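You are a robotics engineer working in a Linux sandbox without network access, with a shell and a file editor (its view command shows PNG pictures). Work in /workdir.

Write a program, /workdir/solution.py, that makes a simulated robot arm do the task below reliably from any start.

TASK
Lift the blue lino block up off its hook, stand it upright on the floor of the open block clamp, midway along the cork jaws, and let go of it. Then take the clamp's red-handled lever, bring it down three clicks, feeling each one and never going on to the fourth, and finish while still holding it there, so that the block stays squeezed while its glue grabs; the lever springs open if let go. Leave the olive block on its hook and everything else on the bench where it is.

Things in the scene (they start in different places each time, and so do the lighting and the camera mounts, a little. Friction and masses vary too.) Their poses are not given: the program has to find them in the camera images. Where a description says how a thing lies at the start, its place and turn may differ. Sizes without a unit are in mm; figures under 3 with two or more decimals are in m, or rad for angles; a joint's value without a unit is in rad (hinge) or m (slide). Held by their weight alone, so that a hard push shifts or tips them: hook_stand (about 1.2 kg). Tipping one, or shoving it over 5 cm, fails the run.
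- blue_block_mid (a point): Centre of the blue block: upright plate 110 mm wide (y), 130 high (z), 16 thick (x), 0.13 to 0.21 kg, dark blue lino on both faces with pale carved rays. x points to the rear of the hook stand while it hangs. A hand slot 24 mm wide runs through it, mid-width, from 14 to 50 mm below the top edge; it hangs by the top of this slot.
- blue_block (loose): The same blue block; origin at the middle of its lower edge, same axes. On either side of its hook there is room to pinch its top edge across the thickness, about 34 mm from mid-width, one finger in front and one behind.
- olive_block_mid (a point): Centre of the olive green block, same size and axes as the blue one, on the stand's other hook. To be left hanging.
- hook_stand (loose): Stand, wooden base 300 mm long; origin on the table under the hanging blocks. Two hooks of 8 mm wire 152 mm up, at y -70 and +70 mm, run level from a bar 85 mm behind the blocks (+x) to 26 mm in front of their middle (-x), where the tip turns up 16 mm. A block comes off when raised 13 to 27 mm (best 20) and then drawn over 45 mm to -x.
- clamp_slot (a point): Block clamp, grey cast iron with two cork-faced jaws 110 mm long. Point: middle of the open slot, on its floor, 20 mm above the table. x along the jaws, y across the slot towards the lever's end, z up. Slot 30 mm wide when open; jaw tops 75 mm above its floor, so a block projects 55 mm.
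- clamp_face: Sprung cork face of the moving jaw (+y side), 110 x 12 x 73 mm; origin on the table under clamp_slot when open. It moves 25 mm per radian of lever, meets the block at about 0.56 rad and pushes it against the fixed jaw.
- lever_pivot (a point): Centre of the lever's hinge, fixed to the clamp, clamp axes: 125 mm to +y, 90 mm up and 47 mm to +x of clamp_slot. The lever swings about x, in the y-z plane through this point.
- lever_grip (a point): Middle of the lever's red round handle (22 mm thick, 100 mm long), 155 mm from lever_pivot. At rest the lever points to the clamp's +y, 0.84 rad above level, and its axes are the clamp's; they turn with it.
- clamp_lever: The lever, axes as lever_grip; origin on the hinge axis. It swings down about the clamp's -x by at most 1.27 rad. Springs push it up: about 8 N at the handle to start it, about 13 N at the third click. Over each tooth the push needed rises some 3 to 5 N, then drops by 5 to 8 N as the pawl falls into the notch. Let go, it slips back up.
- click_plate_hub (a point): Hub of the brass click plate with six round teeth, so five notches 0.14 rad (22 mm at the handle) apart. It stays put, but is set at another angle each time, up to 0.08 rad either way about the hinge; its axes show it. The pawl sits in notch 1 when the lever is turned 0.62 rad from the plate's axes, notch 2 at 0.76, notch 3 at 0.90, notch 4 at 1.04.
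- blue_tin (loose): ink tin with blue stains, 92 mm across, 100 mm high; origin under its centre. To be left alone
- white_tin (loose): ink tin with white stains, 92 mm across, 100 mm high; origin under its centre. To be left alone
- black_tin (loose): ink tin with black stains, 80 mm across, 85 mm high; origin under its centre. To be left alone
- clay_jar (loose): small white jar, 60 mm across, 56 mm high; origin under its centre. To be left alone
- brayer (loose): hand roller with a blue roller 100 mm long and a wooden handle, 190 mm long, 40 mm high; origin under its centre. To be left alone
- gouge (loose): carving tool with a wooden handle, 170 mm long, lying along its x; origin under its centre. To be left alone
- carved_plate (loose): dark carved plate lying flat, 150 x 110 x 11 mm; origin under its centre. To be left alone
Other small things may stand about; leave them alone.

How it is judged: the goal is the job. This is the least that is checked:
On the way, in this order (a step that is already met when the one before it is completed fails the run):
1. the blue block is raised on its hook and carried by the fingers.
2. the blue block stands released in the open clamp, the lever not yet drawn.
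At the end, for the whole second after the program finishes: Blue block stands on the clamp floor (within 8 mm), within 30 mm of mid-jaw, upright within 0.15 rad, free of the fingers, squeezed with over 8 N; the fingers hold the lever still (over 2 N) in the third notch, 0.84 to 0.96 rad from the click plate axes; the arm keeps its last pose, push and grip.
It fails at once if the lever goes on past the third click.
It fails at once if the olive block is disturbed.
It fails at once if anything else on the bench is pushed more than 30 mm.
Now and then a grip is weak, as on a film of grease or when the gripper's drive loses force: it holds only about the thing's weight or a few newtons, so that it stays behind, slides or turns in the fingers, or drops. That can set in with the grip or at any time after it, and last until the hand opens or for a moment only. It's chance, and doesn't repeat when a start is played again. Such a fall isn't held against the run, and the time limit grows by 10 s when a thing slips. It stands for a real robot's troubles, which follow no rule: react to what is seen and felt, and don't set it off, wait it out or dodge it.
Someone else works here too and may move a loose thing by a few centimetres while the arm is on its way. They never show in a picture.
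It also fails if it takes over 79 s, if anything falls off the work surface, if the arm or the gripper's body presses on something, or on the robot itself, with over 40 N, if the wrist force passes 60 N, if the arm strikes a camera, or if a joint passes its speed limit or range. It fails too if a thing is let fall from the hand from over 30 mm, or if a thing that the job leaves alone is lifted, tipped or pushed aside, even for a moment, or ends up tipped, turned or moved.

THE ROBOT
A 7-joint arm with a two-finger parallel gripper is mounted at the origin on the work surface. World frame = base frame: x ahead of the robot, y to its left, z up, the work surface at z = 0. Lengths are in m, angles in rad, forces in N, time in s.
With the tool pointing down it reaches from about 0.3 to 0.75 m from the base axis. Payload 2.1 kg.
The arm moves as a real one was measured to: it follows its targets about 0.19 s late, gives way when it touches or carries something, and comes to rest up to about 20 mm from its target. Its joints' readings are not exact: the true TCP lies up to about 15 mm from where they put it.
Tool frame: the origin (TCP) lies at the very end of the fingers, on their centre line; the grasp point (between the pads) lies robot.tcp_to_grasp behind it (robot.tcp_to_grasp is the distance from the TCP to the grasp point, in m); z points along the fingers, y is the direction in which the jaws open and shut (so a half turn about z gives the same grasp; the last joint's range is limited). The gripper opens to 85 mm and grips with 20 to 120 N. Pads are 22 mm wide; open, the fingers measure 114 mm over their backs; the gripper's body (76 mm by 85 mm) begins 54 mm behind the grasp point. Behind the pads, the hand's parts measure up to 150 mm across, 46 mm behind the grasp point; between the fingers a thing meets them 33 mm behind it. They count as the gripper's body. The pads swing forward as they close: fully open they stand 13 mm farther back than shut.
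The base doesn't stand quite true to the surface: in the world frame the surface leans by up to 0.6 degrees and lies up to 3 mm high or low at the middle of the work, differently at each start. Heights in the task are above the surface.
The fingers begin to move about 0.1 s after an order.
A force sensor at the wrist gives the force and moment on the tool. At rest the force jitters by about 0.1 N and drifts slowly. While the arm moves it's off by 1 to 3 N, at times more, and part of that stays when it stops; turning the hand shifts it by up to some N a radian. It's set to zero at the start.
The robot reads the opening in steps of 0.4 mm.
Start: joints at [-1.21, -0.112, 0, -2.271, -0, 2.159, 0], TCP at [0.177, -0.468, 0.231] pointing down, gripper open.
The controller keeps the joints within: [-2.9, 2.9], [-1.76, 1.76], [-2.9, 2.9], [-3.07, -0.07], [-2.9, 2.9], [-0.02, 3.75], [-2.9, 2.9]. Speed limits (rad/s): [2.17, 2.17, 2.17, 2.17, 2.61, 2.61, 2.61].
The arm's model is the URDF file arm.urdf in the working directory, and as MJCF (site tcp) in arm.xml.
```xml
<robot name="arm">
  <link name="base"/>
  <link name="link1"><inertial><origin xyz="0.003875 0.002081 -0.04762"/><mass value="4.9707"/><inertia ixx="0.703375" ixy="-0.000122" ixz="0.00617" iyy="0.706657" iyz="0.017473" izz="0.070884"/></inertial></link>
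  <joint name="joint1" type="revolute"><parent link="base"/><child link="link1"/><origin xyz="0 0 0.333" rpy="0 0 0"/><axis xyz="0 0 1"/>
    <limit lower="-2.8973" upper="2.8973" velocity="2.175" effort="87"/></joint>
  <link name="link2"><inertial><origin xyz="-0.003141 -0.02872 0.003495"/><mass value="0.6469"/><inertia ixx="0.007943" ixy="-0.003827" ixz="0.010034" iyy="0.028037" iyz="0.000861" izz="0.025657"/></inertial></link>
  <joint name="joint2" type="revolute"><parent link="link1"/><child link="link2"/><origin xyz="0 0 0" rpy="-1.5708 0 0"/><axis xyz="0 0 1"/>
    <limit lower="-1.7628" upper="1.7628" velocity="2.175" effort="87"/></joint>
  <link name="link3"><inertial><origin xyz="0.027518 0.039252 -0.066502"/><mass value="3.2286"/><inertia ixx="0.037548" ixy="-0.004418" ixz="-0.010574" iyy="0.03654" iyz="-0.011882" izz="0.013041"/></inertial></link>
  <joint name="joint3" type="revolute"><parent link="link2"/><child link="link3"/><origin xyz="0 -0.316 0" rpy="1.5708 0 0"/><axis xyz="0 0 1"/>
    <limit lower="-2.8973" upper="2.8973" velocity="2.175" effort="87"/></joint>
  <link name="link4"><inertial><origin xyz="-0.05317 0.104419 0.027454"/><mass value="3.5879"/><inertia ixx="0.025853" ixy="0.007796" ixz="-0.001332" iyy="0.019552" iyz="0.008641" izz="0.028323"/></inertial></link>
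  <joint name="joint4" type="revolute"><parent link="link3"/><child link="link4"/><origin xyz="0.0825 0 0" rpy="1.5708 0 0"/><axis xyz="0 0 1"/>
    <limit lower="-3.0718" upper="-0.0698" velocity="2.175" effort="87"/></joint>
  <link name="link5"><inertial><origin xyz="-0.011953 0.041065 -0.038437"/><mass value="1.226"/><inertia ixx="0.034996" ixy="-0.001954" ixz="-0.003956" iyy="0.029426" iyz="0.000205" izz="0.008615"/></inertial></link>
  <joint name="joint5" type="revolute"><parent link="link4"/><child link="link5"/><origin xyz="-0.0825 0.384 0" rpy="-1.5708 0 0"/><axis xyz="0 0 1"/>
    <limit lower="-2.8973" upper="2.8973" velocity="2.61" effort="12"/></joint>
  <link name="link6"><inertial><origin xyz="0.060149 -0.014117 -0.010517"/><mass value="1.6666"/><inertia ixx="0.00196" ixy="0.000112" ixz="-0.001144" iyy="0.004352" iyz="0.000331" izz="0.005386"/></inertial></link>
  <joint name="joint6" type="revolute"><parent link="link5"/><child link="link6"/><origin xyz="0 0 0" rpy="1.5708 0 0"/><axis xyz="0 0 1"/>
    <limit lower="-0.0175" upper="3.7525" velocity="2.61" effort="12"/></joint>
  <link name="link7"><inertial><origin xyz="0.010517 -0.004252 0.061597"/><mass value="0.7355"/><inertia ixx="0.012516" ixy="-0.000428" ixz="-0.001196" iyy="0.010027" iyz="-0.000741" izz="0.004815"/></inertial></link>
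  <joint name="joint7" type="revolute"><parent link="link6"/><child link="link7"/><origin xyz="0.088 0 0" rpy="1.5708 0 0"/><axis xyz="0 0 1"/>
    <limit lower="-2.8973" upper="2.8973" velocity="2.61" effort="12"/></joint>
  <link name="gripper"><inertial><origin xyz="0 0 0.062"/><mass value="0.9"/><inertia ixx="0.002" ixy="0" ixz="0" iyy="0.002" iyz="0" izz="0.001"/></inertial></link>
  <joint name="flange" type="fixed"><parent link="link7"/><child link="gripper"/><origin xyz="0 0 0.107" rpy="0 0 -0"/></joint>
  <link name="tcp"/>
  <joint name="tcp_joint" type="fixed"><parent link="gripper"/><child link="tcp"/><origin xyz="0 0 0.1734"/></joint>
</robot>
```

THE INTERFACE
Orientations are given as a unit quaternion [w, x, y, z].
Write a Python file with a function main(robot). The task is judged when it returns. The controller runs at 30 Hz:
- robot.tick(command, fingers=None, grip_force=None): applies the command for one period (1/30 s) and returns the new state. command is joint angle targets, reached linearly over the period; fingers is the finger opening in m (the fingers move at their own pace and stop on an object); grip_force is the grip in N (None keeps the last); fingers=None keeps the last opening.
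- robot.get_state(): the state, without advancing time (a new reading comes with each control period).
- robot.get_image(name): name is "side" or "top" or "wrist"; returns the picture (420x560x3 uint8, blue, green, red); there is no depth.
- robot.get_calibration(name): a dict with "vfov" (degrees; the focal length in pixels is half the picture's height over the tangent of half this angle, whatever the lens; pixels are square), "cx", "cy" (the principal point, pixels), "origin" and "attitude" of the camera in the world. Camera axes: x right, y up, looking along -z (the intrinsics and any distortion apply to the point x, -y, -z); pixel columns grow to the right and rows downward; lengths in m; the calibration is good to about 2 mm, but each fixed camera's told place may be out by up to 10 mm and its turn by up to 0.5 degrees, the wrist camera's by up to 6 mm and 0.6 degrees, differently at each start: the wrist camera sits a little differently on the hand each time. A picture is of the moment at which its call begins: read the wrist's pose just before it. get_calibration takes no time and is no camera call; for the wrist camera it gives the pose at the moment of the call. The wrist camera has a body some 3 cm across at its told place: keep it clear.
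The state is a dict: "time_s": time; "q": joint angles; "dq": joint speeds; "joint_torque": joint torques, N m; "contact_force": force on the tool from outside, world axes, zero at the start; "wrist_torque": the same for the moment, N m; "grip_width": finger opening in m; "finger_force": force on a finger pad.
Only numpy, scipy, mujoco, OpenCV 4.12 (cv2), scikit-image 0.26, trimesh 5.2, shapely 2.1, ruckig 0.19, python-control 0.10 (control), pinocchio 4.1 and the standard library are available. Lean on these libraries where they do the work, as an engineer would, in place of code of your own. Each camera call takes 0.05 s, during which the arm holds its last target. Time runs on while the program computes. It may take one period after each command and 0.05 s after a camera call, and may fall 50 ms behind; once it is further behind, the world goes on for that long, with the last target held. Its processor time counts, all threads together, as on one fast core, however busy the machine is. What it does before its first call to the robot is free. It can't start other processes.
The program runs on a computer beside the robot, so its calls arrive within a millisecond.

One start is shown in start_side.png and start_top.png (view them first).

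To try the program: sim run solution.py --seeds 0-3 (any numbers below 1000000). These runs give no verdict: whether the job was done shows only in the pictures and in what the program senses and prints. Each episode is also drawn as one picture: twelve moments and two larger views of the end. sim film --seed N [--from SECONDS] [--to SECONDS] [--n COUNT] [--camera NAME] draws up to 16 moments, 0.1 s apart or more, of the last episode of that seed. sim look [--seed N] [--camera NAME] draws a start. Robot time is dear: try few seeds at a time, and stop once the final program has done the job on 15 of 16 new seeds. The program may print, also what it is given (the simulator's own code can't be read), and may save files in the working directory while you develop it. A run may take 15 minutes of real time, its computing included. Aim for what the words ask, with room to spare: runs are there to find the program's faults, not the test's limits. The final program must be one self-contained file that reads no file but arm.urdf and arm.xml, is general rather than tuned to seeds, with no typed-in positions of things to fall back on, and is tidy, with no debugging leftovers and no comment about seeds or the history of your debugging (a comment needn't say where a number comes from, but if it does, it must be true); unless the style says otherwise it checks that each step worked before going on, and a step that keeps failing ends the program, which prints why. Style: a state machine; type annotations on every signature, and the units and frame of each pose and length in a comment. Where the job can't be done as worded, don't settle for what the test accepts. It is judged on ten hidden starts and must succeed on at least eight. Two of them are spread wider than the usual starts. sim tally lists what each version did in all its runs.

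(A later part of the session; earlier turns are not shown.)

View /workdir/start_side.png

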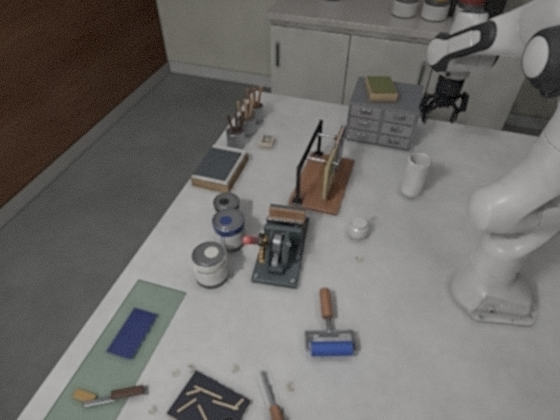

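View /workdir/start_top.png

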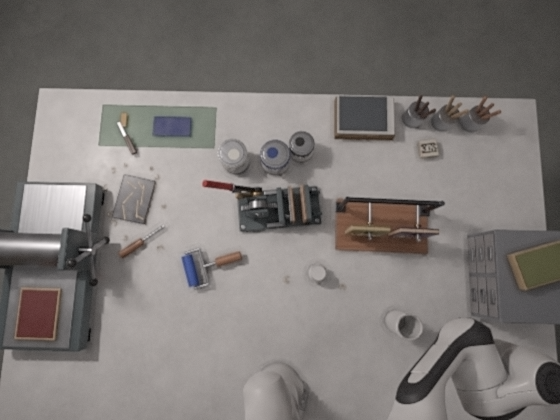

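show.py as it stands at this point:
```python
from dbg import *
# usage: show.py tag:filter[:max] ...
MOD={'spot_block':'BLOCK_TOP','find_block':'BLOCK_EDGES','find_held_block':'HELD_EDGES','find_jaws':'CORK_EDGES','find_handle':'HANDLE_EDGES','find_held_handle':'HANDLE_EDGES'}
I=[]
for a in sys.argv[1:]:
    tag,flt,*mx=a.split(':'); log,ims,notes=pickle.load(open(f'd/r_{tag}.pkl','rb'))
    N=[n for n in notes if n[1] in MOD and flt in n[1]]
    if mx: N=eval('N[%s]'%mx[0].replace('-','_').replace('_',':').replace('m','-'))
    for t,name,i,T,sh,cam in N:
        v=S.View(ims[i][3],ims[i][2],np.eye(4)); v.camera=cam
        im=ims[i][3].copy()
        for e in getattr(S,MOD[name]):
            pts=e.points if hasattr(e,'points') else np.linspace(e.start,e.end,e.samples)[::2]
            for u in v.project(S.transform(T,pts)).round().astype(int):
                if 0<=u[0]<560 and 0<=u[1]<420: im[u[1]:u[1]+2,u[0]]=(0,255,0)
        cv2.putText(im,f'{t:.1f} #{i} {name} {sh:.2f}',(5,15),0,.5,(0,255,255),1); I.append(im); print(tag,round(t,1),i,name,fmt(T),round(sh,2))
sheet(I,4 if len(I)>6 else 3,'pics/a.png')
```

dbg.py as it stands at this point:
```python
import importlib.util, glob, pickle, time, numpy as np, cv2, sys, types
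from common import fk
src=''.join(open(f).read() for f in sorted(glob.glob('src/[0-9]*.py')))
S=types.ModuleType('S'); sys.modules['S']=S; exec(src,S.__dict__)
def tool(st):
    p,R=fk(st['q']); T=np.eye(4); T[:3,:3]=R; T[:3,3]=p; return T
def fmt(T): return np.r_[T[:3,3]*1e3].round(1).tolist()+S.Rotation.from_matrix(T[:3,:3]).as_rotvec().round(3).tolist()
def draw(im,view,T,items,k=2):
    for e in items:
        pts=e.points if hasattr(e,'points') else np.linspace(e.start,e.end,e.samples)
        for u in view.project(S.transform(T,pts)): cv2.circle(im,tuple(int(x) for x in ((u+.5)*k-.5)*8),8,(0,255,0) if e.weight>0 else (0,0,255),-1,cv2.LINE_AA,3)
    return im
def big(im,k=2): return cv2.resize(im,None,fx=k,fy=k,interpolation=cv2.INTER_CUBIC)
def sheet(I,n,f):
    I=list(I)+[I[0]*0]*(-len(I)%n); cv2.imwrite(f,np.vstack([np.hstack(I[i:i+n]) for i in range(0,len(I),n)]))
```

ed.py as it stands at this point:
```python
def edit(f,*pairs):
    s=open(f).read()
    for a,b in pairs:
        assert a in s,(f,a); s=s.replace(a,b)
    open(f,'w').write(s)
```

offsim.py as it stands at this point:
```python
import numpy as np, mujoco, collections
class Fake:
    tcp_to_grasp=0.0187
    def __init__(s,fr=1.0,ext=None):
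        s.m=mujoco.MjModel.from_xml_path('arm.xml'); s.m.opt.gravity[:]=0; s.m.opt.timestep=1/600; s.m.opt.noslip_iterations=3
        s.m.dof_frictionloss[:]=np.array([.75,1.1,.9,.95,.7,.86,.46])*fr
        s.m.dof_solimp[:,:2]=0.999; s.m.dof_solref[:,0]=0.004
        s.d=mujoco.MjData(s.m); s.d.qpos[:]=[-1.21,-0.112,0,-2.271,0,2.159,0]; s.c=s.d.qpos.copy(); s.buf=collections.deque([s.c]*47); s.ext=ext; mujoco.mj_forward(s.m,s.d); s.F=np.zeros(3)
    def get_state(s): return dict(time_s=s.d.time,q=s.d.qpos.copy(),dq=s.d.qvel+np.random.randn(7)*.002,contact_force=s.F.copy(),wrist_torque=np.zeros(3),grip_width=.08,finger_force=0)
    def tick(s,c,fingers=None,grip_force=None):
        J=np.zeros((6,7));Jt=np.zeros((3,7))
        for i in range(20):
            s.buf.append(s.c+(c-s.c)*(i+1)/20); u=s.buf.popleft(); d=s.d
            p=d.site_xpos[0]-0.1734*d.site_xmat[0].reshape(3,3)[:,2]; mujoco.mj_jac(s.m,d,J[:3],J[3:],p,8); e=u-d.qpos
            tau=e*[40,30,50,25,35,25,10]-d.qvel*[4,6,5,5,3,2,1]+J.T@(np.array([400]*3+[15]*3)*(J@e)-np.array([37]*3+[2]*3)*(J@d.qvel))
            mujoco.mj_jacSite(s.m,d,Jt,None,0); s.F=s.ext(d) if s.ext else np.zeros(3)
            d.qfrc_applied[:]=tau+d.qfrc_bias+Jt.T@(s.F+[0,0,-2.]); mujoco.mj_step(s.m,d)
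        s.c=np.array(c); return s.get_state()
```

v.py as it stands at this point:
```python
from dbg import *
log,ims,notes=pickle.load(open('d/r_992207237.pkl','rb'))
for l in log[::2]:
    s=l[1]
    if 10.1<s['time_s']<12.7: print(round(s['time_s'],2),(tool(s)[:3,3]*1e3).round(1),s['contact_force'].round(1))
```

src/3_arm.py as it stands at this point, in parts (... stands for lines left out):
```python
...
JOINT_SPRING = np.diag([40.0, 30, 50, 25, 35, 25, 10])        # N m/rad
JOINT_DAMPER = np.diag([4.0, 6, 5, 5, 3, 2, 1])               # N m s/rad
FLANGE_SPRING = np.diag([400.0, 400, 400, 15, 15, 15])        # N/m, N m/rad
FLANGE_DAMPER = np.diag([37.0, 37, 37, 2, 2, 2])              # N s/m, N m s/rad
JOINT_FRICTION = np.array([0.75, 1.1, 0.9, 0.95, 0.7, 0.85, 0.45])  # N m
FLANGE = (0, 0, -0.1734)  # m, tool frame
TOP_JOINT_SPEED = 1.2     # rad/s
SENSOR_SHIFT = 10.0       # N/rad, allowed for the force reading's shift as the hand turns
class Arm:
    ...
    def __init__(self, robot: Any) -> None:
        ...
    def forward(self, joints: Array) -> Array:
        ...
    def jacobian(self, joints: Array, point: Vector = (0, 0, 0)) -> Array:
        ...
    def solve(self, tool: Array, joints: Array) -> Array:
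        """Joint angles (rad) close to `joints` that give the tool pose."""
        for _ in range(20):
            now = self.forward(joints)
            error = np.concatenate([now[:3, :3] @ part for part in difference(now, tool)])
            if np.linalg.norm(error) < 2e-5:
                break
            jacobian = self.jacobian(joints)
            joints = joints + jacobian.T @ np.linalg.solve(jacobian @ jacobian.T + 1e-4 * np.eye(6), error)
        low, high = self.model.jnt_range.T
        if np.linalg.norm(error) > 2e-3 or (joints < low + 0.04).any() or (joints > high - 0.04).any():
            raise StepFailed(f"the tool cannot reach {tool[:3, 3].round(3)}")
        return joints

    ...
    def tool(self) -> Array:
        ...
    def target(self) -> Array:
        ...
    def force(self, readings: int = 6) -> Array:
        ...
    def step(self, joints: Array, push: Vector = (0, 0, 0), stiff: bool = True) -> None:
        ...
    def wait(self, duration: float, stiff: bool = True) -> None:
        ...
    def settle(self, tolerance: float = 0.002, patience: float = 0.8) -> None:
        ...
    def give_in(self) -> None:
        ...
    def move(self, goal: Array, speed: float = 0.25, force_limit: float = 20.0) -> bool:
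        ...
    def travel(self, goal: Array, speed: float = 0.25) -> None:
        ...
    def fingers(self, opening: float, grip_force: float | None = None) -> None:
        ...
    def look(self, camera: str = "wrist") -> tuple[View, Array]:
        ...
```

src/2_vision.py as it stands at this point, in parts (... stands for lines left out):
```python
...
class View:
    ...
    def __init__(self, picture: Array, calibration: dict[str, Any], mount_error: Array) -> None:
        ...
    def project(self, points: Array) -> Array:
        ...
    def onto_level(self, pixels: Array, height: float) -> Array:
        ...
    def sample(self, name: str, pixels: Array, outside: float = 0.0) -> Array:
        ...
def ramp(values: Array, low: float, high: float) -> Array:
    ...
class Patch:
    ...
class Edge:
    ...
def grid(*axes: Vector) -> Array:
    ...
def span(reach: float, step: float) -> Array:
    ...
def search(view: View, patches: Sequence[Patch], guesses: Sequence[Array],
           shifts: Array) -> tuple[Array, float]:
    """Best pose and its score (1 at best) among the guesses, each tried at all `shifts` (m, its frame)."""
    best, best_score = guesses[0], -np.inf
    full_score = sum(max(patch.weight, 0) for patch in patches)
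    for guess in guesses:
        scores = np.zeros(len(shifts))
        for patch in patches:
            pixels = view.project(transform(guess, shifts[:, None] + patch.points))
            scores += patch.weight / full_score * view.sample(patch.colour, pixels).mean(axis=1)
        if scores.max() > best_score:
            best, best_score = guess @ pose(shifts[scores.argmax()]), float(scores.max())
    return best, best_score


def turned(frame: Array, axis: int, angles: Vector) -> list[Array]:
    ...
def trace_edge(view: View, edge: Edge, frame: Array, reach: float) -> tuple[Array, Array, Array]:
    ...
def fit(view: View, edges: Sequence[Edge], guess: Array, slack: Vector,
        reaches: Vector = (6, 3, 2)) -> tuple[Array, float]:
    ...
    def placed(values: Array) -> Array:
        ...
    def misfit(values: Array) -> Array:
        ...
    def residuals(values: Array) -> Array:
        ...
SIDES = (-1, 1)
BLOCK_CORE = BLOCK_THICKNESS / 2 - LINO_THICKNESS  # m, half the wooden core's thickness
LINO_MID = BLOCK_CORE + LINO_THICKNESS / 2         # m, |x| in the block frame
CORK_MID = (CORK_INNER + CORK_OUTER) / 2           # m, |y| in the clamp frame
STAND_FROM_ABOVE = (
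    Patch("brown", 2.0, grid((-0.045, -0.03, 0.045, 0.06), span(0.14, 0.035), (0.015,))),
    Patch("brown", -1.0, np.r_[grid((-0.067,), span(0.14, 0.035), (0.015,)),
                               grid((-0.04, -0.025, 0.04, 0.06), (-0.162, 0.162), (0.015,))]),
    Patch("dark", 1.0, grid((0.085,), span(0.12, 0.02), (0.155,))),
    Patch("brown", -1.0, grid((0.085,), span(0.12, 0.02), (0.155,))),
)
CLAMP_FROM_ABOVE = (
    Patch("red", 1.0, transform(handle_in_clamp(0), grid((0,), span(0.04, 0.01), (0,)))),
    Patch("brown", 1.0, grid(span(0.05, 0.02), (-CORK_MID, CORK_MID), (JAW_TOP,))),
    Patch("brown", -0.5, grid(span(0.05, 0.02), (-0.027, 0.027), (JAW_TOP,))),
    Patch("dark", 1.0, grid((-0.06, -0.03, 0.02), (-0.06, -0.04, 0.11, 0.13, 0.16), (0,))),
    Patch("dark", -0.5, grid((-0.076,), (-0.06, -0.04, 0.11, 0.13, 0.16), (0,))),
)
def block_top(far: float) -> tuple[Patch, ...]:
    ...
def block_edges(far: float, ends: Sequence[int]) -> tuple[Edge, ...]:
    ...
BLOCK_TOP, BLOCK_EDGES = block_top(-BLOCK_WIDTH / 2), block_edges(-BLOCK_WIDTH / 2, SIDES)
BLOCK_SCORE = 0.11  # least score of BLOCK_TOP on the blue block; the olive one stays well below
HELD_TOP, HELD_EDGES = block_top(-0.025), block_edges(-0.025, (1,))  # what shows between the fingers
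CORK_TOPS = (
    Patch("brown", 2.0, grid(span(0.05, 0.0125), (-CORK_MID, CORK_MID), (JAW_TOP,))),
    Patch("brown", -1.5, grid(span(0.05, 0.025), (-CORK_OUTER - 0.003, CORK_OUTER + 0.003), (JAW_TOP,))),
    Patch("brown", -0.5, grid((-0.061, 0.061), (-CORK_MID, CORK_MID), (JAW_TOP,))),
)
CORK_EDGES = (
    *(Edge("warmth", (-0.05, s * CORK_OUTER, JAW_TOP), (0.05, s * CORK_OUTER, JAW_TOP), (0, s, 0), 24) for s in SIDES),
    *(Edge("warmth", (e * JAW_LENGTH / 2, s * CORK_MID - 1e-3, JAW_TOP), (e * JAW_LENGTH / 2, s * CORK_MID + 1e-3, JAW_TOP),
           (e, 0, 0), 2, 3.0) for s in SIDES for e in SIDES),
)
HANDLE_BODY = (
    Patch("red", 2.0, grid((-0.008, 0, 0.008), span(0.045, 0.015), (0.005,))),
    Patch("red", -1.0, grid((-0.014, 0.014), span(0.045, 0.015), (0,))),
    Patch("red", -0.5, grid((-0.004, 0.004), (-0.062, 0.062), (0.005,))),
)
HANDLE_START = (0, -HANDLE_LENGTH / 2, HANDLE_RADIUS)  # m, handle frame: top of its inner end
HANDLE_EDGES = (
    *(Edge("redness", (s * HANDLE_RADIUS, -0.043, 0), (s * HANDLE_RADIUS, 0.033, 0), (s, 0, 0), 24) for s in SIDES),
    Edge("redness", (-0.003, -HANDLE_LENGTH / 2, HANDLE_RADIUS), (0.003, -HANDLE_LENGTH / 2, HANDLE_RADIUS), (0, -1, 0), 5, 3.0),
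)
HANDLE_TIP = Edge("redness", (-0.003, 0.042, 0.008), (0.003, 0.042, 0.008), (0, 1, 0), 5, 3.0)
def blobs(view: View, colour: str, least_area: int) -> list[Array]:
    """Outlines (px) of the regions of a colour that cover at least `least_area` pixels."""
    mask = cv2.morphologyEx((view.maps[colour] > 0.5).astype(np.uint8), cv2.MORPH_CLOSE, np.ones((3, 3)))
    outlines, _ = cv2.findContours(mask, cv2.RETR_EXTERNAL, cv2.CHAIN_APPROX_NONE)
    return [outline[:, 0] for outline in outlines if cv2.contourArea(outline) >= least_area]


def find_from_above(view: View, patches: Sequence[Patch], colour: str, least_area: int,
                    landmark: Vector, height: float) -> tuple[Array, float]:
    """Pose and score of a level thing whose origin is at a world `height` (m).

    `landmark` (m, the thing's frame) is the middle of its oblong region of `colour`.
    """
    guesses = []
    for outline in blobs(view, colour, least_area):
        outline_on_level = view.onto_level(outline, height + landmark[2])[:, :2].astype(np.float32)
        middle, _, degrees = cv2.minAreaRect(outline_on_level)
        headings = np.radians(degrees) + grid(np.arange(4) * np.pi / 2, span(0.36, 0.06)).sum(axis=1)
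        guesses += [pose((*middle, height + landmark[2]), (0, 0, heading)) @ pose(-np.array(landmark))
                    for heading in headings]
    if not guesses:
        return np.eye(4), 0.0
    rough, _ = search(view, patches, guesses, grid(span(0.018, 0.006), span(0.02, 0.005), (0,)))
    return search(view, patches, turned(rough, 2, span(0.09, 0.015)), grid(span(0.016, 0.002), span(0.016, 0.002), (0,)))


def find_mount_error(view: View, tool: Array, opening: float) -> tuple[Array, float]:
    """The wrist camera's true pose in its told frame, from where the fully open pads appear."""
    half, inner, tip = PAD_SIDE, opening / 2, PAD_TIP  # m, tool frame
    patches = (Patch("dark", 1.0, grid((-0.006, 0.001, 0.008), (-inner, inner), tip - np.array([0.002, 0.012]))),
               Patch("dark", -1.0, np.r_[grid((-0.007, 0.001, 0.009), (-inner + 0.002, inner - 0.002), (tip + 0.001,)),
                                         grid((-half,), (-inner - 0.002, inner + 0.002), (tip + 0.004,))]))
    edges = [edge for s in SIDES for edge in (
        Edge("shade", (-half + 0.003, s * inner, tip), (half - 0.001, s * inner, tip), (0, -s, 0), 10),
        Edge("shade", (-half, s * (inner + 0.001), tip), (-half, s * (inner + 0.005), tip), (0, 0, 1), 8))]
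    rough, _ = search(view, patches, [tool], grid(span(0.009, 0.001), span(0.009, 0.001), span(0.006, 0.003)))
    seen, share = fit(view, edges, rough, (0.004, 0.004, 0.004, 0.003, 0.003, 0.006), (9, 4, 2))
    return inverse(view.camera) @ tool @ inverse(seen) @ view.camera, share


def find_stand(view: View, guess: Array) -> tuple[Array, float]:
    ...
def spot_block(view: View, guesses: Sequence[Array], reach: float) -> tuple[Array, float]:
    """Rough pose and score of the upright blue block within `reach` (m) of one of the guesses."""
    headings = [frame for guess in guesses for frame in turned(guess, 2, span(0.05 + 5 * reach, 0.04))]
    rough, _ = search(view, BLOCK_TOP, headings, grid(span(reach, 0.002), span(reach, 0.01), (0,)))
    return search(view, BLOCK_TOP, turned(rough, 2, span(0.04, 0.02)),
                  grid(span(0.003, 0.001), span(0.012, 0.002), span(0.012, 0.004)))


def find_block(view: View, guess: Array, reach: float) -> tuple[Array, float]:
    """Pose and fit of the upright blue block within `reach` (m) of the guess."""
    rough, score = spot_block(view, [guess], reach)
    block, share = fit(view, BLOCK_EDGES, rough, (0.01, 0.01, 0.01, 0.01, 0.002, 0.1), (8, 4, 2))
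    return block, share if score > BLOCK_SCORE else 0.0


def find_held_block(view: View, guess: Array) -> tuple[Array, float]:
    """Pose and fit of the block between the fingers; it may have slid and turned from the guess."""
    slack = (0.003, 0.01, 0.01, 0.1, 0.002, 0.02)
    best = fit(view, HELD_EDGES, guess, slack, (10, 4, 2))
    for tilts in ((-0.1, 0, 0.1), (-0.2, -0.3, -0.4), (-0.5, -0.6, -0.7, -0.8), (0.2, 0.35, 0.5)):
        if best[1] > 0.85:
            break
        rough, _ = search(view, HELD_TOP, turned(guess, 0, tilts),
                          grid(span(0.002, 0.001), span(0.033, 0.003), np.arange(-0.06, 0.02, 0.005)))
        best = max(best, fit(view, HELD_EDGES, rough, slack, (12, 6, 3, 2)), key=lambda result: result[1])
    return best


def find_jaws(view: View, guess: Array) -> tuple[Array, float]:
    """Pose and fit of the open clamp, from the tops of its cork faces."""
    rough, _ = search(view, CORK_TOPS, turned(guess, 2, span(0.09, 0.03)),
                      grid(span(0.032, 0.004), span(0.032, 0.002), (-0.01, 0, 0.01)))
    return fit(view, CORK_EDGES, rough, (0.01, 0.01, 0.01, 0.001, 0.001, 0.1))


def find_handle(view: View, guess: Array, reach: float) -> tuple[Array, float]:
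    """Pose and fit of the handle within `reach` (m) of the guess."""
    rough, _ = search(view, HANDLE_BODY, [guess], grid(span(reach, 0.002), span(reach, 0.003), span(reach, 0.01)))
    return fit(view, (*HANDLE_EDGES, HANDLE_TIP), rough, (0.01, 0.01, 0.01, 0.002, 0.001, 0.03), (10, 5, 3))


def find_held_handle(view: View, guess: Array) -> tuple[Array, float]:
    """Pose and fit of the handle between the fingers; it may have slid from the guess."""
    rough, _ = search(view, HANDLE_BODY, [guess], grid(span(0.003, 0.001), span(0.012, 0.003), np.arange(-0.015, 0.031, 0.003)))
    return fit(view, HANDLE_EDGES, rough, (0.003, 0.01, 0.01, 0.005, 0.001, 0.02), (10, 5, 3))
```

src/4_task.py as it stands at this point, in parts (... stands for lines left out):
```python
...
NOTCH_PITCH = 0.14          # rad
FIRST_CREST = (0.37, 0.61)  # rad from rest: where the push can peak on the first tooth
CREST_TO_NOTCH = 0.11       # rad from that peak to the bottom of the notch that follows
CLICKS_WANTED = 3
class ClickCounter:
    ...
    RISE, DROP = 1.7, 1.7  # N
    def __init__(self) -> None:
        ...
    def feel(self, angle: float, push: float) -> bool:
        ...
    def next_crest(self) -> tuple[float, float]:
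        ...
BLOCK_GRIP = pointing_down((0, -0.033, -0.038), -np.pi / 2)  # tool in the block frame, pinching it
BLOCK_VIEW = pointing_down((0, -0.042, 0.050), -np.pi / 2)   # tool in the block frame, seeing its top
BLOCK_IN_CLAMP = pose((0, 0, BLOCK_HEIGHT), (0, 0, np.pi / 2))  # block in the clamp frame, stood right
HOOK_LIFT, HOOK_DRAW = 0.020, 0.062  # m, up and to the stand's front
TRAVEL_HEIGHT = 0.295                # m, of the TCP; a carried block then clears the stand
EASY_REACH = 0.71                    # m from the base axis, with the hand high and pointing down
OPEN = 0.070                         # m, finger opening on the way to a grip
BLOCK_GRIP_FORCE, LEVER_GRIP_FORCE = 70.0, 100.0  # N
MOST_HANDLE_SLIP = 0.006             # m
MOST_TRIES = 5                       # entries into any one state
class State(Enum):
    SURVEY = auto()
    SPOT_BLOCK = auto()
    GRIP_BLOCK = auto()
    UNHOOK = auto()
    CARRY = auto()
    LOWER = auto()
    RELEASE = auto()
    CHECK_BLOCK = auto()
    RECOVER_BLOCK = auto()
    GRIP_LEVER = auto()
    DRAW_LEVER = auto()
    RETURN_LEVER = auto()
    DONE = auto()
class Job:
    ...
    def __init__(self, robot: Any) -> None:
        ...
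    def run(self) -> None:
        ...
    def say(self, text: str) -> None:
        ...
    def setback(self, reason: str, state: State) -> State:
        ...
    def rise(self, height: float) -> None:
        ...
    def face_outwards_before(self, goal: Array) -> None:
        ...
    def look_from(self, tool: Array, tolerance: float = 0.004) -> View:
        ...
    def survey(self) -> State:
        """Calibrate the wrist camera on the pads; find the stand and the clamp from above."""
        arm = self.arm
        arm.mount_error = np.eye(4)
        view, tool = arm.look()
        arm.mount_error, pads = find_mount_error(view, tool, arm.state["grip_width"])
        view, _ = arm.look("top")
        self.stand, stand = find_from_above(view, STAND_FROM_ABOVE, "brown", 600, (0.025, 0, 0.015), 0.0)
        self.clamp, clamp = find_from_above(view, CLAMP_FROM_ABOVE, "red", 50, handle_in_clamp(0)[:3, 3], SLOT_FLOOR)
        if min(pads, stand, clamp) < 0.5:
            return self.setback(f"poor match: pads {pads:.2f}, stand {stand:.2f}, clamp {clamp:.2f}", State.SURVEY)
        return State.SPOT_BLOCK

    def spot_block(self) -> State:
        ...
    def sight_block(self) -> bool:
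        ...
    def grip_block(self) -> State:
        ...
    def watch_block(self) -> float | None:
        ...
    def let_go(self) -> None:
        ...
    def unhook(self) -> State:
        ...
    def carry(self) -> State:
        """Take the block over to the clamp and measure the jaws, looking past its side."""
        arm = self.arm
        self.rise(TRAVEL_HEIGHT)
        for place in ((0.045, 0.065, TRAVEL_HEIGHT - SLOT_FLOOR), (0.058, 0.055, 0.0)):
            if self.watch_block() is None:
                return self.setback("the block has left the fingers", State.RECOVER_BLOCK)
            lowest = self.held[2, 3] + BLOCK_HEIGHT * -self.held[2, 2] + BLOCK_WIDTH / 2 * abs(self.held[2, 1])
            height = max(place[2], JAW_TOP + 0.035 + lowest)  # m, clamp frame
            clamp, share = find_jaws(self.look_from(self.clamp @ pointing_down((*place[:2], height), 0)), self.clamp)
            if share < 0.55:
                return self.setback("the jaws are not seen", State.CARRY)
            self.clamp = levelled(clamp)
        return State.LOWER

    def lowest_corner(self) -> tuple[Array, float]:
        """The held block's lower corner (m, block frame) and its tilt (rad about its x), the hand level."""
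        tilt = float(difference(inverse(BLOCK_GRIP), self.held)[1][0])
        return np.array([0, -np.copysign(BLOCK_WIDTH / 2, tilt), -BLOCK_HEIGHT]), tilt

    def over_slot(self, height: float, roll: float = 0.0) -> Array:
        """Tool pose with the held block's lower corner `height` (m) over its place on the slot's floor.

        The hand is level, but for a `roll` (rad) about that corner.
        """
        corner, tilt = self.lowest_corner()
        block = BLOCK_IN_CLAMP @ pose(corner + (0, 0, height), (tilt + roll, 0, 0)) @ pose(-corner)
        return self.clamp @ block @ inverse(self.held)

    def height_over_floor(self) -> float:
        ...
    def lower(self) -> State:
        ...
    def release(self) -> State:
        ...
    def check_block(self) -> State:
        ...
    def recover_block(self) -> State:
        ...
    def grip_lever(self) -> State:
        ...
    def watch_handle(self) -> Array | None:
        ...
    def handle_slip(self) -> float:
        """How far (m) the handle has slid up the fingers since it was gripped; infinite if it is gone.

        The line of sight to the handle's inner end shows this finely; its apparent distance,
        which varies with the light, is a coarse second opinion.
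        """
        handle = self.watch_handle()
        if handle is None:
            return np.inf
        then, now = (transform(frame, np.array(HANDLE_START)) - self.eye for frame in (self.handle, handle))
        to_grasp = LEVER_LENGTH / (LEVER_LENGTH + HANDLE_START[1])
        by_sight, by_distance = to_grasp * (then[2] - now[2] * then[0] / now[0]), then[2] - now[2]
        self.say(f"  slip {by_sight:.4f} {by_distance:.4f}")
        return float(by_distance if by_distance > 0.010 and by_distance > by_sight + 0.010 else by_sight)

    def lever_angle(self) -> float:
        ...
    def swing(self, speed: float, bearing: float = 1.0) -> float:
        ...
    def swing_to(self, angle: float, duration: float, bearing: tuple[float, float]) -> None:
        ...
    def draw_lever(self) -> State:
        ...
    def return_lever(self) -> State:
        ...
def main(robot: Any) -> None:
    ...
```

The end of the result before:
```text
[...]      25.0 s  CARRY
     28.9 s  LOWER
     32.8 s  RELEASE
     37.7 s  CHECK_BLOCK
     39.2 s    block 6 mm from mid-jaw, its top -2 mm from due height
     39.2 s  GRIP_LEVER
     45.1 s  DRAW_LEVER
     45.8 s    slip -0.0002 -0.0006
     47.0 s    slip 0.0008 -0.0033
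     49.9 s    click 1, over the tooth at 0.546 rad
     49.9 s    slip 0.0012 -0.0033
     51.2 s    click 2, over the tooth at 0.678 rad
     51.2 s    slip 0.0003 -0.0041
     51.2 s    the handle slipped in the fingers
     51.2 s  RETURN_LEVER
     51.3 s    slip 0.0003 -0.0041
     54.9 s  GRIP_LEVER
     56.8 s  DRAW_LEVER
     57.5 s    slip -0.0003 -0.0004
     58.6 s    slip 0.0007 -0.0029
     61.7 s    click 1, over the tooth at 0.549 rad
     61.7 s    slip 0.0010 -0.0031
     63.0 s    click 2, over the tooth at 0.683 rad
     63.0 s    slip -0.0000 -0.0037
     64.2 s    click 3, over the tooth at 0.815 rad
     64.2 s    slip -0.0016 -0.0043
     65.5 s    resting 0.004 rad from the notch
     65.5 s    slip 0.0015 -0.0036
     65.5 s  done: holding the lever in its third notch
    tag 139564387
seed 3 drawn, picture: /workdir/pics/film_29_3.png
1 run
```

```bash
cd /workdir; sim film --seed 3 --from 24 --to 39 --n 12 --camera side; python show.py 139564387:held_block:8-; python - <<'E'
from dbg import *
log,ims,notes=pickle.load(open('d/r_139564387.pkl','rb'))
for l in log[::12]:
    s=l[1]
    if 31<s['time_s']<46: print(round(s['time_s'],2),(tool(s)[:3,3]*1e3).round(1),s['contact_force'].round(1),s['q'].round(2))
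E
```

View /workdir/pics/a.png

View /workdir/pics/film_29_3.png

```text
picture: /workdir/pics/part_1_3.png
139564387 25.0 15 find_held_block [480.1, 107.6, 148.5, 0.117, 0.119, 1.644] 1.0
139564387 26.0 16 find_held_block [475.6, 106.5, 326.9, 0.01, -0.008, 1.63] 1.0
139564387 28.2 18 find_held_block [478.5, 176.3, 311.8, -0.418, -0.454, 1.585] 1.0
139564387 29.0 20 find_held_block [495.1, 164.6, 270.9, -0.428, -0.453, 1.583] 1.0
139564387 30.8 21 find_held_block [402.4, 106.5, 251.1, -0.432, -0.456, 1.575] 1.0
139564387 32.0 22 find_held_block [401.0, 105.7, 171.8, -0.427, -0.453, 1.576] 1.0
31.13 [439.4 107.3 229.6] [-1.9  0.2 -0.2] [-0.86 -0.5   1.03 -2.4   0.48  2.07 -0.18]
31.53 [439.1 106.8 182.2] [-1.8  1.1 -2.1] [-0.92 -0.43  1.14 -2.46  0.49  2.21 -0.17]
31.93 [439.6 107.  155.5] [-1.9  0.2 -2.5] [-0.97 -0.37  1.22 -2.49  0.47  2.3  -0.15]
32.38 [439.8 106.9 154.3] [-2.2  0.3 -1.4] [-0.98 -0.36  1.23 -2.49  0.46  2.31 -0.15]
32.78 [439.4 107.  144.7] [-3.9  1.2  9. ] [-1.   -0.34  1.26 -2.5   0.45  2.34 -0.13]
33.18 [440.  107.1 145.1] [-1.8  0.4 -1.2] [-1.   -0.34  1.26 -2.5   0.45  2.34 -0.13]
33.58 [441.1 107.1 144.5] [-2.   0.3 -0.4] [-1.04 -0.32  1.29 -2.48  0.42  2.32 -0.11]
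33.98 [446.4 106.9 143.1] [-2.4  0.2  1. ] [-1.15 -0.25  1.38 -2.43  0.34  2.29 -0.06]
34.38 [454.  107.2 140.3] [-2.2  0.1  1.8] [-1.45 -0.17  1.67 -2.35  0.22  2.23  0.02]
34.78 [462.5 106.8 137.3] [-1.9 -0.2  2.6] [-1.71 -0.29  1.9  -2.24  0.34  2.1  -0.08]
35.18 [470.8 106.7 133.8] [-1.8 -0.9  3. ] [-1.86 -0.4   2.01 -2.13  0.41  1.98 -0.14]
35.58 [477.6 108.3 130.3] [-2.  -0.4  3.1] [-1.95 -0.49  2.07 -2.03  0.45  1.87 -0.17]
35.98 [482.1 109.5 128. ] [-2.3 -0.4  1.4] [-2.01 -0.54  2.11 -1.96  0.47  1.81 -0.19]
36.38 [484.9 110.2 127.2] [-2.2  0.5 -0.5] [-2.04 -0.56  2.13 -1.93  0.48  1.78 -0.19]
36.78 [485.8 109.8 127.3] [-2.   0.3  0.1] [-2.04 -0.56  2.13 -1.93  0.48  1.78 -0.19]
37.18 [485.7 109.8 127.3] [-1.8  0.2  0.2] [-2.04 -0.56  2.13 -1.93  0.48  1.78 -0.19]
37.58 [487.9 109.6 189.1] [-1.7  0.5  2.6] [-2.   -0.48  2.06 -1.87  0.41  1.66 -0.15]
37.98 [487.  108.9 196.4] [-1.3  0.4 -0.1] [-1.97 -0.44  2.04 -1.89  0.38  1.69 -0.13]
38.38 [512.2 111.2 203.2] [-2.6  0.9  0.2] [-1.71 -0.23  1.87 -2.1   0.25  2.04 -0.03]
38.78 [515.3 112.1 198.1] [-2.5  0.5 -0.1] [-1.56 -0.08  1.75 -2.21  0.11  2.21  0.08]
39.18 [516.9 112.9 199.7] [-1.7 -0.2  0.3] [-1.55 -0.08  1.75 -2.21  0.11  2.21  0.08]
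39.63 [521.1 112.8 201.5] [-1.8  0.4  0. ] [-1.55 -0.09  1.75 -2.2   0.11  2.22  0.08]
40.03 [522.1 116.9 204.2] [-2.2 -0.1  0.3] [-1.51 -0.03  1.72 -2.22  0.04  2.25  0.09]
40.43 [519.3 132.6 206.9] [-2.3 -0.1 -0.4] [-1.53  0.15  1.77 -2.26 -0.11  2.31  0.1 ]
40.83 [519.4 155.4 213.9] [-2.4  0.3  0.7] [-1.56  0.27  1.82 -2.31 -0.17  2.4  -0.01]
41.23 [518.5 184.7 223. ] [-2.1 -0.9  0.8] [-1.52  0.4   1.8  -2.36 -0.21  2.49 -0.21]
41.63 [517.5 217.6 232.2] [-3.1 -1.5 -0.3] [-1.43  0.56  1.73 -2.38 -0.25  2.55 -0.44]
42.03 [516.8 249.4 241.2] [-3.  -1.2 -0. ] [-1.33  0.72  1.66 -2.35 -0.29  2.57 -0.67]
42.43 [516.2 275.9 248.7] [-2.6 -1.6 -0.8] [-1.25  0.87  1.62 -2.31 -0.33  2.54 -0.86]
42.83 [515.9 294.1 254. ] [-2.7 -2.2 -1. ] [-1.19  0.97  1.59 -2.26 -0.35  2.5  -0.99]
43.23 [515.4 303.5 257.1] [-2.5 -2.  -0.4] [-1.16  1.02  1.59 -2.23 -0.36  2.48 -1.06]
43.63 [515.1 305.6 258.2] [-2.7 -2.1 -0.7] [-1.15  1.03  1.59 -2.23 -0.36  2.47 -1.08]
44.08 [513.6 314.9 246.1] [-2.5 -2.5 -0.6] [-1.12  1.03  1.56 -2.23 -0.37  2.5  -1.08]
44.48 [508.5 355.8 214. ] [-2.3 -1.1 -1.5] [-0.99  1.03  1.46 -2.23 -0.39  2.62 -1.06]
44.88 [508.9 357.5 212. ] [-2.8 -2.  -1. ] [-0.98  1.03  1.46 -2.23 -0.39  2.62 -1.06]
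45.33 [507.8 357.1 212.1] [-7.1 -7.2  4.2] [-0.98  1.03  1.46 -2.23 -0.39  2.62 -1.06]
45.73 [507.5 360.4 208.7] [-3.2 -8.1  4.5] [-0.96  1.    1.45 -2.22 -0.4   2.62 -1.04]
```

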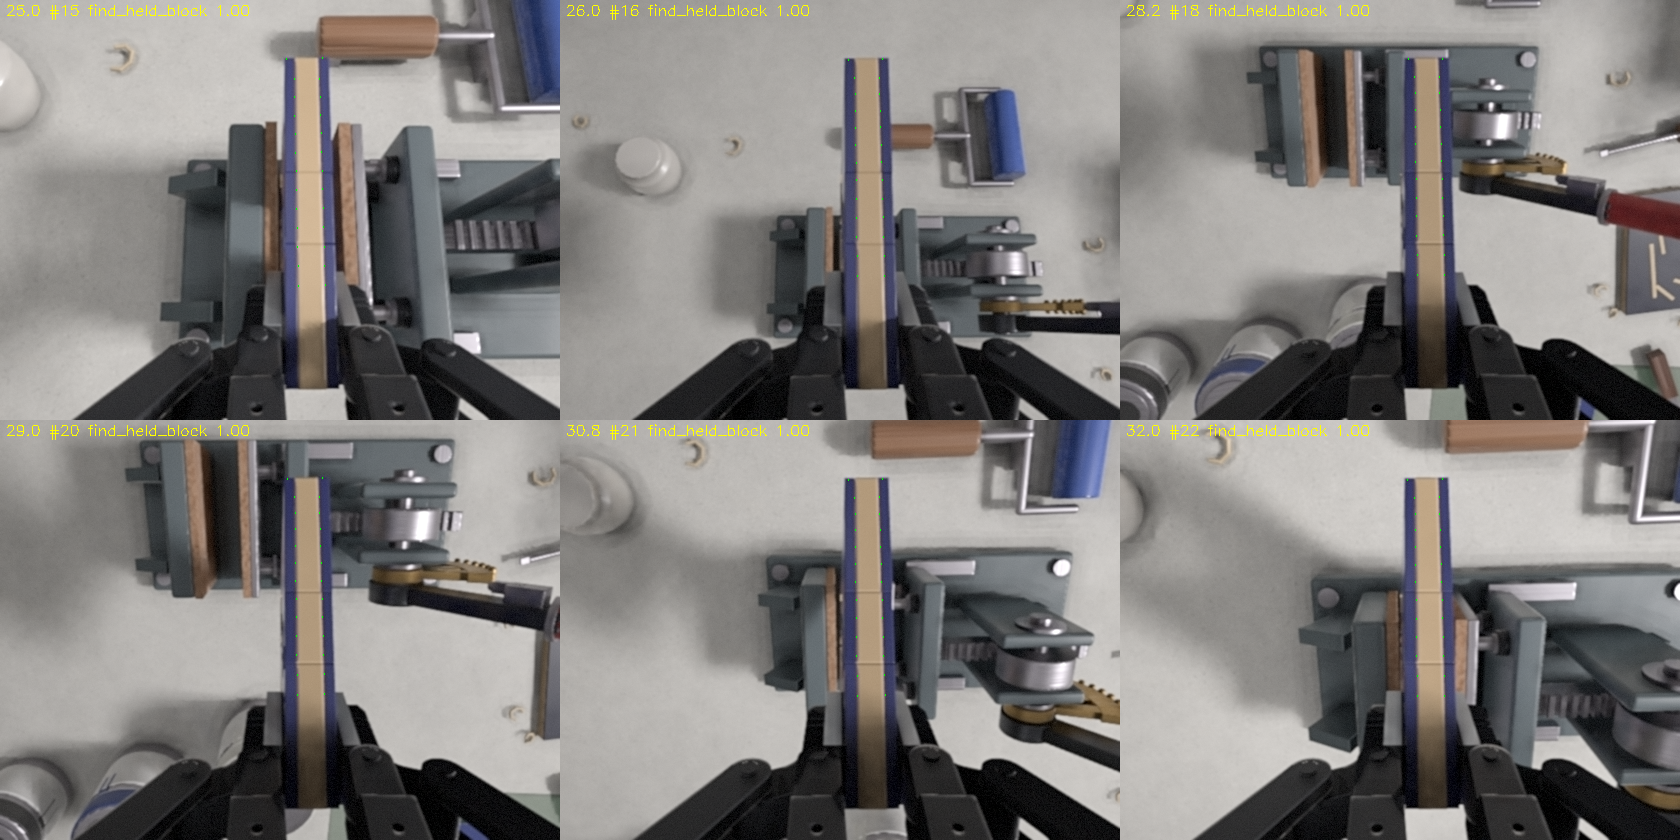

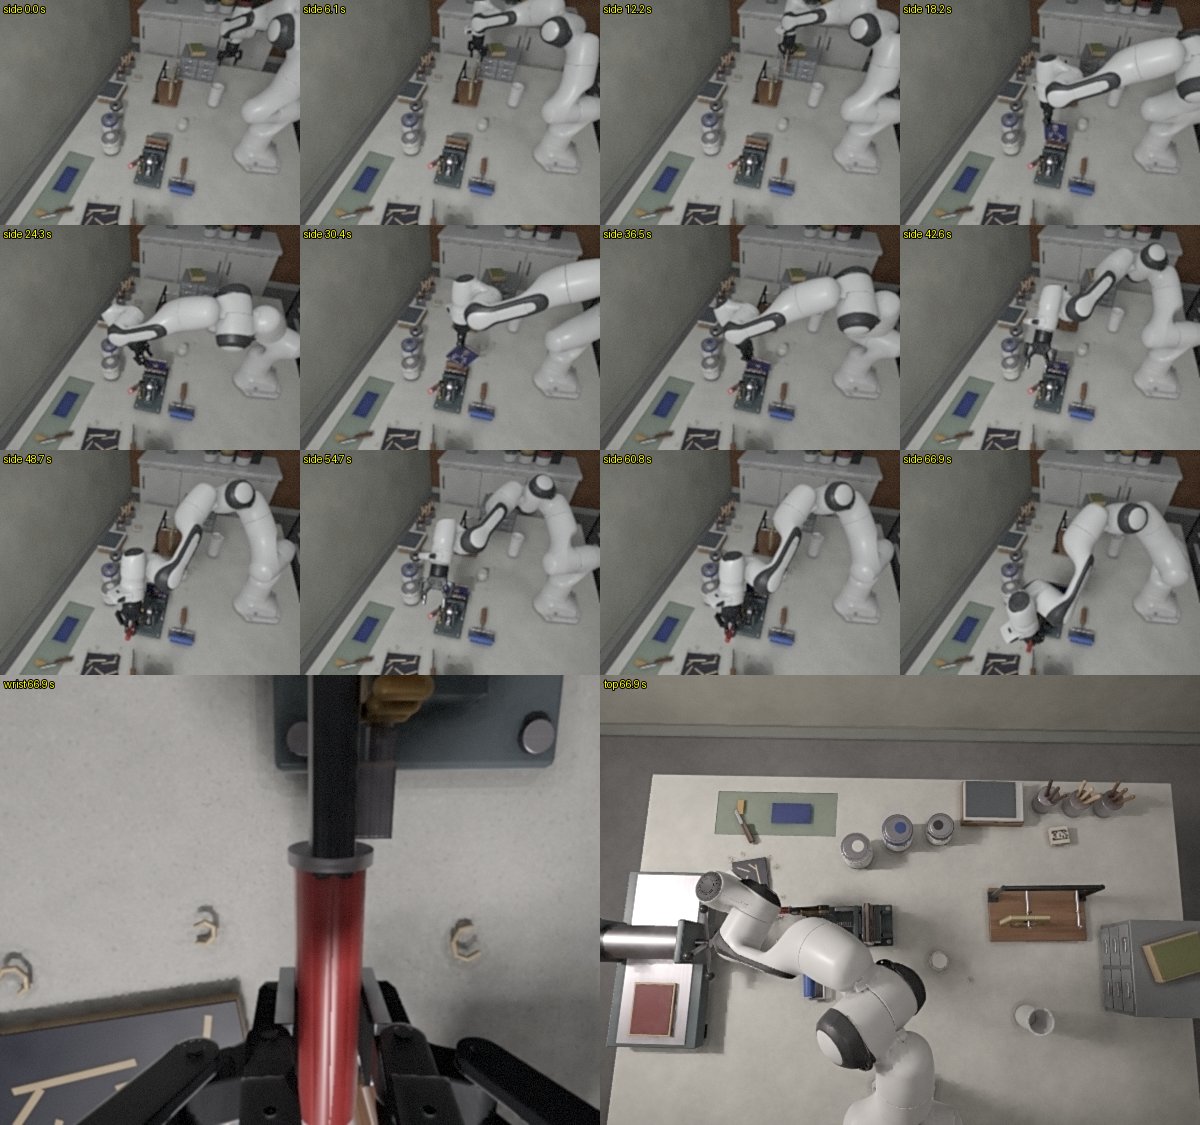

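```bash
cd /workdir; python - <<'E'
from ed import edit
edit('src/3_arm.py',('''        """Joint angles (rad) close to `joints` that give the tool pose."""''','''        """Joint angles (rad) close to `joints` that give the tool pose; joint 3 stays, so the elbow stays up."""'''),
("            jacobian = self.jacobian(joints)\n","            jacobian = self.jacobian(joints) * (1, 1, 0, 1, 1, 1, 1)\n"))
E
cat > reach.py <<'E'
from dbg import *
from offsim import Fake
from collections import Counter
rng=np.random.default_rng(0); C=Counter(); out=[]
pd,pose=S.pointing_down,S.pose
class R0(Fake):
    def tick(s,c,**k): s.d.time+=1/30; return s.get_state()
for n in range(250):
    a=S.Arm(R0()); Q=[]
    def step(j,*x,**k): a.wanted.append(j); Q.append(j)
    a.step=step
    st=pose((rng.uniform(.45,.65),rng.uniform(-.45,-.22),0),(0,0,rng.uniform(-.65,.35))); cl=pose((rng.uniform(.42,.62),rng.uniform(-.15,.16),.02),(0,0,rng.uniform(-.3,.3)))
    b=st@pose((0,rng.choice([-.07,.07]),.175)); stage='ov'
    J=S.Job.__new__(S.Job); J.arm=a
    try:
        J.rise(.295); ov=st@pd((0,.02,.33),-np.pi/2); ov[:2,3]*=min(1,S.EASY_REACH/np.linalg.norm(ov[:2,3])); a.travel(ov)
        o=b@pose(rotvec=(0,0,np.pi)); r,r2=(np.linalg.norm((f@S.BLOCK_VIEW)[:2,3]) for f in(b,o)); stage='view'
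        if r>S.EASY_REACH+.04 and r2<r: b=o; J.face_outwards_before(b@S.BLOCK_VIEW); C['mirror']+=1
        a.travel(b@S.BLOCK_VIEW); a.travel(b@S.BLOCK_GRIP); stage='rise'; a.travel(pose(-.062*st[:3,0]+[0,0,.04])@a.target); J.rise(.295); stage='carry'
        a.travel(cl@pd((.045,.065,.275),0)); a.travel(cl@S.BLOCK_IN_CLAMP@S.BLOCK_GRIP); a.travel(cl@S.BLOCK_IN_CLAMP@S.BLOCK_VIEW); stage='lever'; n0=len(Q)
        G=pd((0,0,-.0187),np.pi/2); a.travel(cl@S.handle_in_clamp(0)@G@pose((0,0,-.065))); T=(len(Q)-n0)/30; a.travel(cl@S.handle_in_clamp(0)@G); stage='pull'
        qs=[a.wanted[-1]]
        for th in np.arange(0,1,.01): qs.append(a.solve(cl@S.handle_in_clamp(th)@G,qs[-1]))
        out.append((T,abs(np.diff(qs,axis=0)).max()*100,*np.min(Q+qs,0),*np.max(Q+qs,0),*cl[:2,3])); C['ok']+=1
    except S.StepFailed as e: C[stage]+=1; print(stage,e,'block r',np.linalg.norm(b[:2,3]).round(3),'clamp',fmt(cl),a.wanted[-1].round(2))
o=np.array(out); print(C); print('T',np.percentile(o[:,0],[50,90,100]),'dq/dth',np.percentile(o[:,1],[50,90,100])); print(o[:,2:9].min(0).round(2),o[:,9:16].max(0).round(2)); print(o[np.argsort(-o[:,1])[:5]][:,[0,1,16,17]])
E
python reach.py
```

```text
pull the tool cannot reach [0.721 0.412 0.11 ] block r 0.734 clamp [616.2, 146.7, 20.0, 0.0, 0.0, -0.211] [ 0.32  0.61  0.   -1.52  1.06  2.31 -1.72]
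pull the tool cannot reach [0.702 0.369 0.077] block r 0.648 clamp [602.6, 105.1, 20.0, 0.0, 0.0, -0.193] [ 0.27  0.53  0.   -1.64  1.07  2.28 -1.8 ]
pull the tool cannot reach [0.69  0.419 0.09 ] block r 0.61 clamp [574.3, 159.4, 20.0, 0.0, 0.0, -0.253] [ 0.37  0.51  0.   -1.68  1.12  2.41 -1.75]
pull the tool cannot reach [0.744 0.403 0.122] block r 0.701 clamp [616.7, 148.1, 20.0, 0.0, 0.0, -0.298] [ 0.32  0.63  0.   -1.5   1.06  2.38 -1.67]
view the tool cannot reach [ 0.633 -0.465  0.239] block r 0.832 clamp [449.9, -78.4, 20.0, 0.0, 0.0, 0.139] [-0.6   0.54  0.   -1.13 -0.    1.66  0.  ]
Counter({'ok': 245, 'mirror': 31, 'pull': 4, 'view': 1})
T [3.66666667 4.16666667 4.73333333] dq/dth [1.53251768 1.76099199 4.17485352]
[-1.21 -0.33  0.   -2.59 -0.28  1.53 -2.67] [ 0.84  1.17  0.   -0.45  1.33  2.67  1.86]
[[4.13333333 4.17485352 0.57243433 0.11489429]
 [4.43333333 3.64691758 0.54044784 0.14835116]
 [4.13333333 2.9776632  0.56887615 0.11408153]
 [3.9        2.42322139 0.60261691 0.03557787]
 [3.83333333 2.1645736  0.60054467 0.09942676]]
```

```bash
cd /workdir; python - <<'E'
from ed import edit
edit('src/2_vision.py',("grid(span(0.018, 0.006), span(0.02, 0.005), (0,))","grid(span(0.042, 0.006), span(0.042, 0.006), (0,))"),
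("    return best\n\n\ndef find_jaws","    return fit(view, HELD_EDGES, best[0], slack, (3, 2))\n\n\ndef find_jaws"))
edit('src/4_task.py',('''        self.say(f"  slip {by_sight:.4f} {by_distance:.4f}")\n''',''),
('''        arm.mount_error = np.eye(4)
        view, tool = arm.look()
        arm.mount_error, pads = find_mount_error(view, tool, arm.state["grip_width"])
''','''        arm.mount_error = np.eye(4)
        view, tool = arm.look()
        mount_error, share = find_mount_error(view, tool, arm.state["grip_width"])
        if share > 0.6:
            arm.mount_error = mount_error
        else:
            self.say("  the pads are not seen clearly: using the wrist camera's told place")
'''),
('''        if min(pads, stand, clamp) < 0.5:
            return self.setback(f"poor match: pads {pads:.2f}, stand {stand:.2f}, clamp {clamp:.2f}", State.SURVEY)''',
'''        if stand < 0.6 or clamp < 0.45:
            return self.setback(f"poor match from above: stand {stand:.2f}, clamp {clamp:.2f}", State.SURVEY)'''),
('''        for place in ((0.045, 0.065, TRAVEL_HEIGHT - SLOT_FLOOR), (0.058, 0.055, 0.0)):
''','''        for x, y, clearance in ((0.045, 0.065, 0.105), (0.058, 0.055, 0.035)):  # m: TCP, and block over the jaws
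'''),
('''            lowest = self.held[2, 3] + BLOCK_HEIGHT * -self.held[2, 2] + BLOCK_WIDTH / 2 * abs(self.held[2, 1])
            height = max(place[2], JAW_TOP + 0.035 + lowest)  # m, clamp frame
            clamp, share = find_jaws(self.look_from(self.clamp @ pointing_down((*place[:2], height), 0)), self.clamp)
''','''            height = JAW_TOP + clearance + transform(self.held, self.lowest_corner()[0])[2]  # m, clamp frame
            view = self.look_from(self.clamp @ pointing_down((x, y, height), 0))
            clamp, share = find_jaws(view, self.clamp)
'''),
('''    def over_slot(self, height: float, roll: float = 0.0) -> Array:
        """Tool pose with the held block's lower corner `height` (m) over its place on the slot's floor.

        The hand is level, but for a `roll` (rad) about that corner.
        """''','''    def over_slot(self, height: float) -> Array:
        """Level tool pose with the held block's lower corner `height` (m) over its place on the floor."""'''),("(tilt + roll, 0, 0)","(tilt, 0, 0)"))
E
cat > v.py <<'E'
from dbg import *
import collections
W=collections.defaultdict(list); rng=np.random.default_rng(1)
def aug(im):
    x=(im/255.)**rng.uniform(.75,1.35)*rng.uniform(.6,1.3)*rng.uniform(.92,1.08,3); g=x.mean(2,keepdims=True); x=g+(x-g)*rng.uniform(.7,1.1)
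    return (x*255+rng.normal(0,2.5,im.shape)).clip(0,255).astype(np.uint8)
def rec(name,T,ref,sh,f):
    s,r=S.difference(ref,T); W[name].append((abs(s[:2]).max()*1e3,abs(s[2])*1e3,abs(r).max(),sh))
for f in sorted(glob.glob('d/r_*')):
    if '992207237' in f or '385825340' in f: continue
    log,ims,notes=pickle.load(open(f,'rb')); seen=collections.Counter()
    for n in notes:
        if not str(n[1]).startswith('find'): continue
        _,name,i,T,sh,cam=n; seen[name]+=1
        if seen[name]>3: continue
        for k in range(2):
            v=S.View(aug(ims[i][3]),ims[i][2],np.eye(4)); v.camera=cam
            off=lambda d,a:T@S.pose(rng.uniform(-1,1,3)*d,(0,0,rng.uniform(-a,a)))
            t=time.process_time()
            if name=='find_from_above':
                r=S.find_from_above(v,S.STAND_FROM_ABOVE,'brown',600,(0.025,0,0.015),0) if seen[name]==1 else S.find_from_above(v,S.CLAMP_FROM_ABOVE,'red',50,S.handle_in_clamp(0)[:3,3],.02); nm=name+str(seen[name])
            elif name=='find_block': r=S.find_block(v,S.levelled(off((.04,.04,.008),.2)),.05); nm=name
            elif name=='find_jaws': r=S.find_jaws(v,S.levelled(off((.028,.028,.01),.08))); nm=name
            elif name=='find_handle': r=S.find_handle(v,off((.012,.012,.012),.01),.02); nm=name
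            elif name=='find_held_block': r=S.find_held_block(v,off((.001,.003,.003),.01)); nm=name
            elif name=='find_held_handle': r=S.find_held_handle(v,tool(ims[i][1])@S.inverse(S.pointing_down((0,0,-.0187),np.pi/2))); nm=name
            elif name=='find_mount_error': r=S.find_mount_error(v,tool(ims[i][1]),.0854); nm=name
            rec(nm,r[0],T,r[1],f); W['t_'+nm].append((time.process_time()-t,0,0,0))
for k,v in W.items():
    v=np.array(v); print(k,len(v),'xy',np.percentile(v[:,0],[50,95,100]).round(2),'z',np.percentile(v[:,1],[95,100]).round(1),'rot',np.percentile(v[:,2],[95,100]).round(3),'score',np.percentile(v[:,3],[0,5,50]).round(2))
E
python v.py
```

```text
find_mount_error 30 xy [3.08 3.1  3.11] z [1.8 1.8] rot [0.001 0.002] score [0.91 0.92 1.  ]
t_find_mount_error 30 xy [0.02 0.02 0.03] z [0. 0.] rot [0. 0.] score [0. 0. 0.]
find_from_above1 30 xy [ 2.11  5.81 11.7 ] z [0. 0.] rot [0.023 0.035] score [0.91 0.92 0.97]
t_find_from_above1 30 xy [0.13 0.23 0.25] z [0. 0.] rot [0. 0.] score [0. 0. 0.]
find_from_above2 30 xy [  2.23   6.13 525.59] z [ 0. 20.] rot [0.03  0.088] score [0.   0.6  0.74]
t_find_from_above2 30 xy [0.09 0.12 0.15] z [0. 0.] rot [0. 0.] score [0. 0. 0.]
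find_block 70 xy [0.12 0.55 3.15] z [1.6 6.9] rot [0.012 0.016] score [0.69 0.82 1.  ]
t_find_block 70 xy [0.08 0.12 0.12] z [0. 0.] rot [0. 0.] score [0. 0. 0.]
find_held_block 90 xy [0.16 0.35 1.  ] z [3.2 5. ] rot [0.05  0.117] score [0.91 0.98 1.  ]
t_find_held_block 90 xy [0.02 0.03 0.04] z [0. 0.] rot [0. 0.] score [0. 0. 0.]
find_jaws 62 xy [0.27 0.67 0.77] z [1.9 2.6] rot [0.013 0.018] score [0.65 0.8  0.94]
t_find_jaws 62 xy [0.04 0.06 0.06] z [0. 0.] rot [0. 0.] score [0. 0. 0.]
find_handle 38 xy [0.24 0.73 1.21] z [2.7 4. ] rot [0.009 0.012] score [0.6  0.75 0.85]
t_find_handle 38 xy [0.02 0.03 0.03] z [0. 0.] rot [0. 0.] score [0. 0. 0.]
find_held_handle 90 xy [0.4  1.54 3.13] z [4.7 9.4] rot [0.017 0.035] score [0.4  0.5  0.67]
t_find_held_handle 90 xy [0.02 0.02 0.03] z [0. 0.] rot [0. 0.] score [0. 0. 0.]
```

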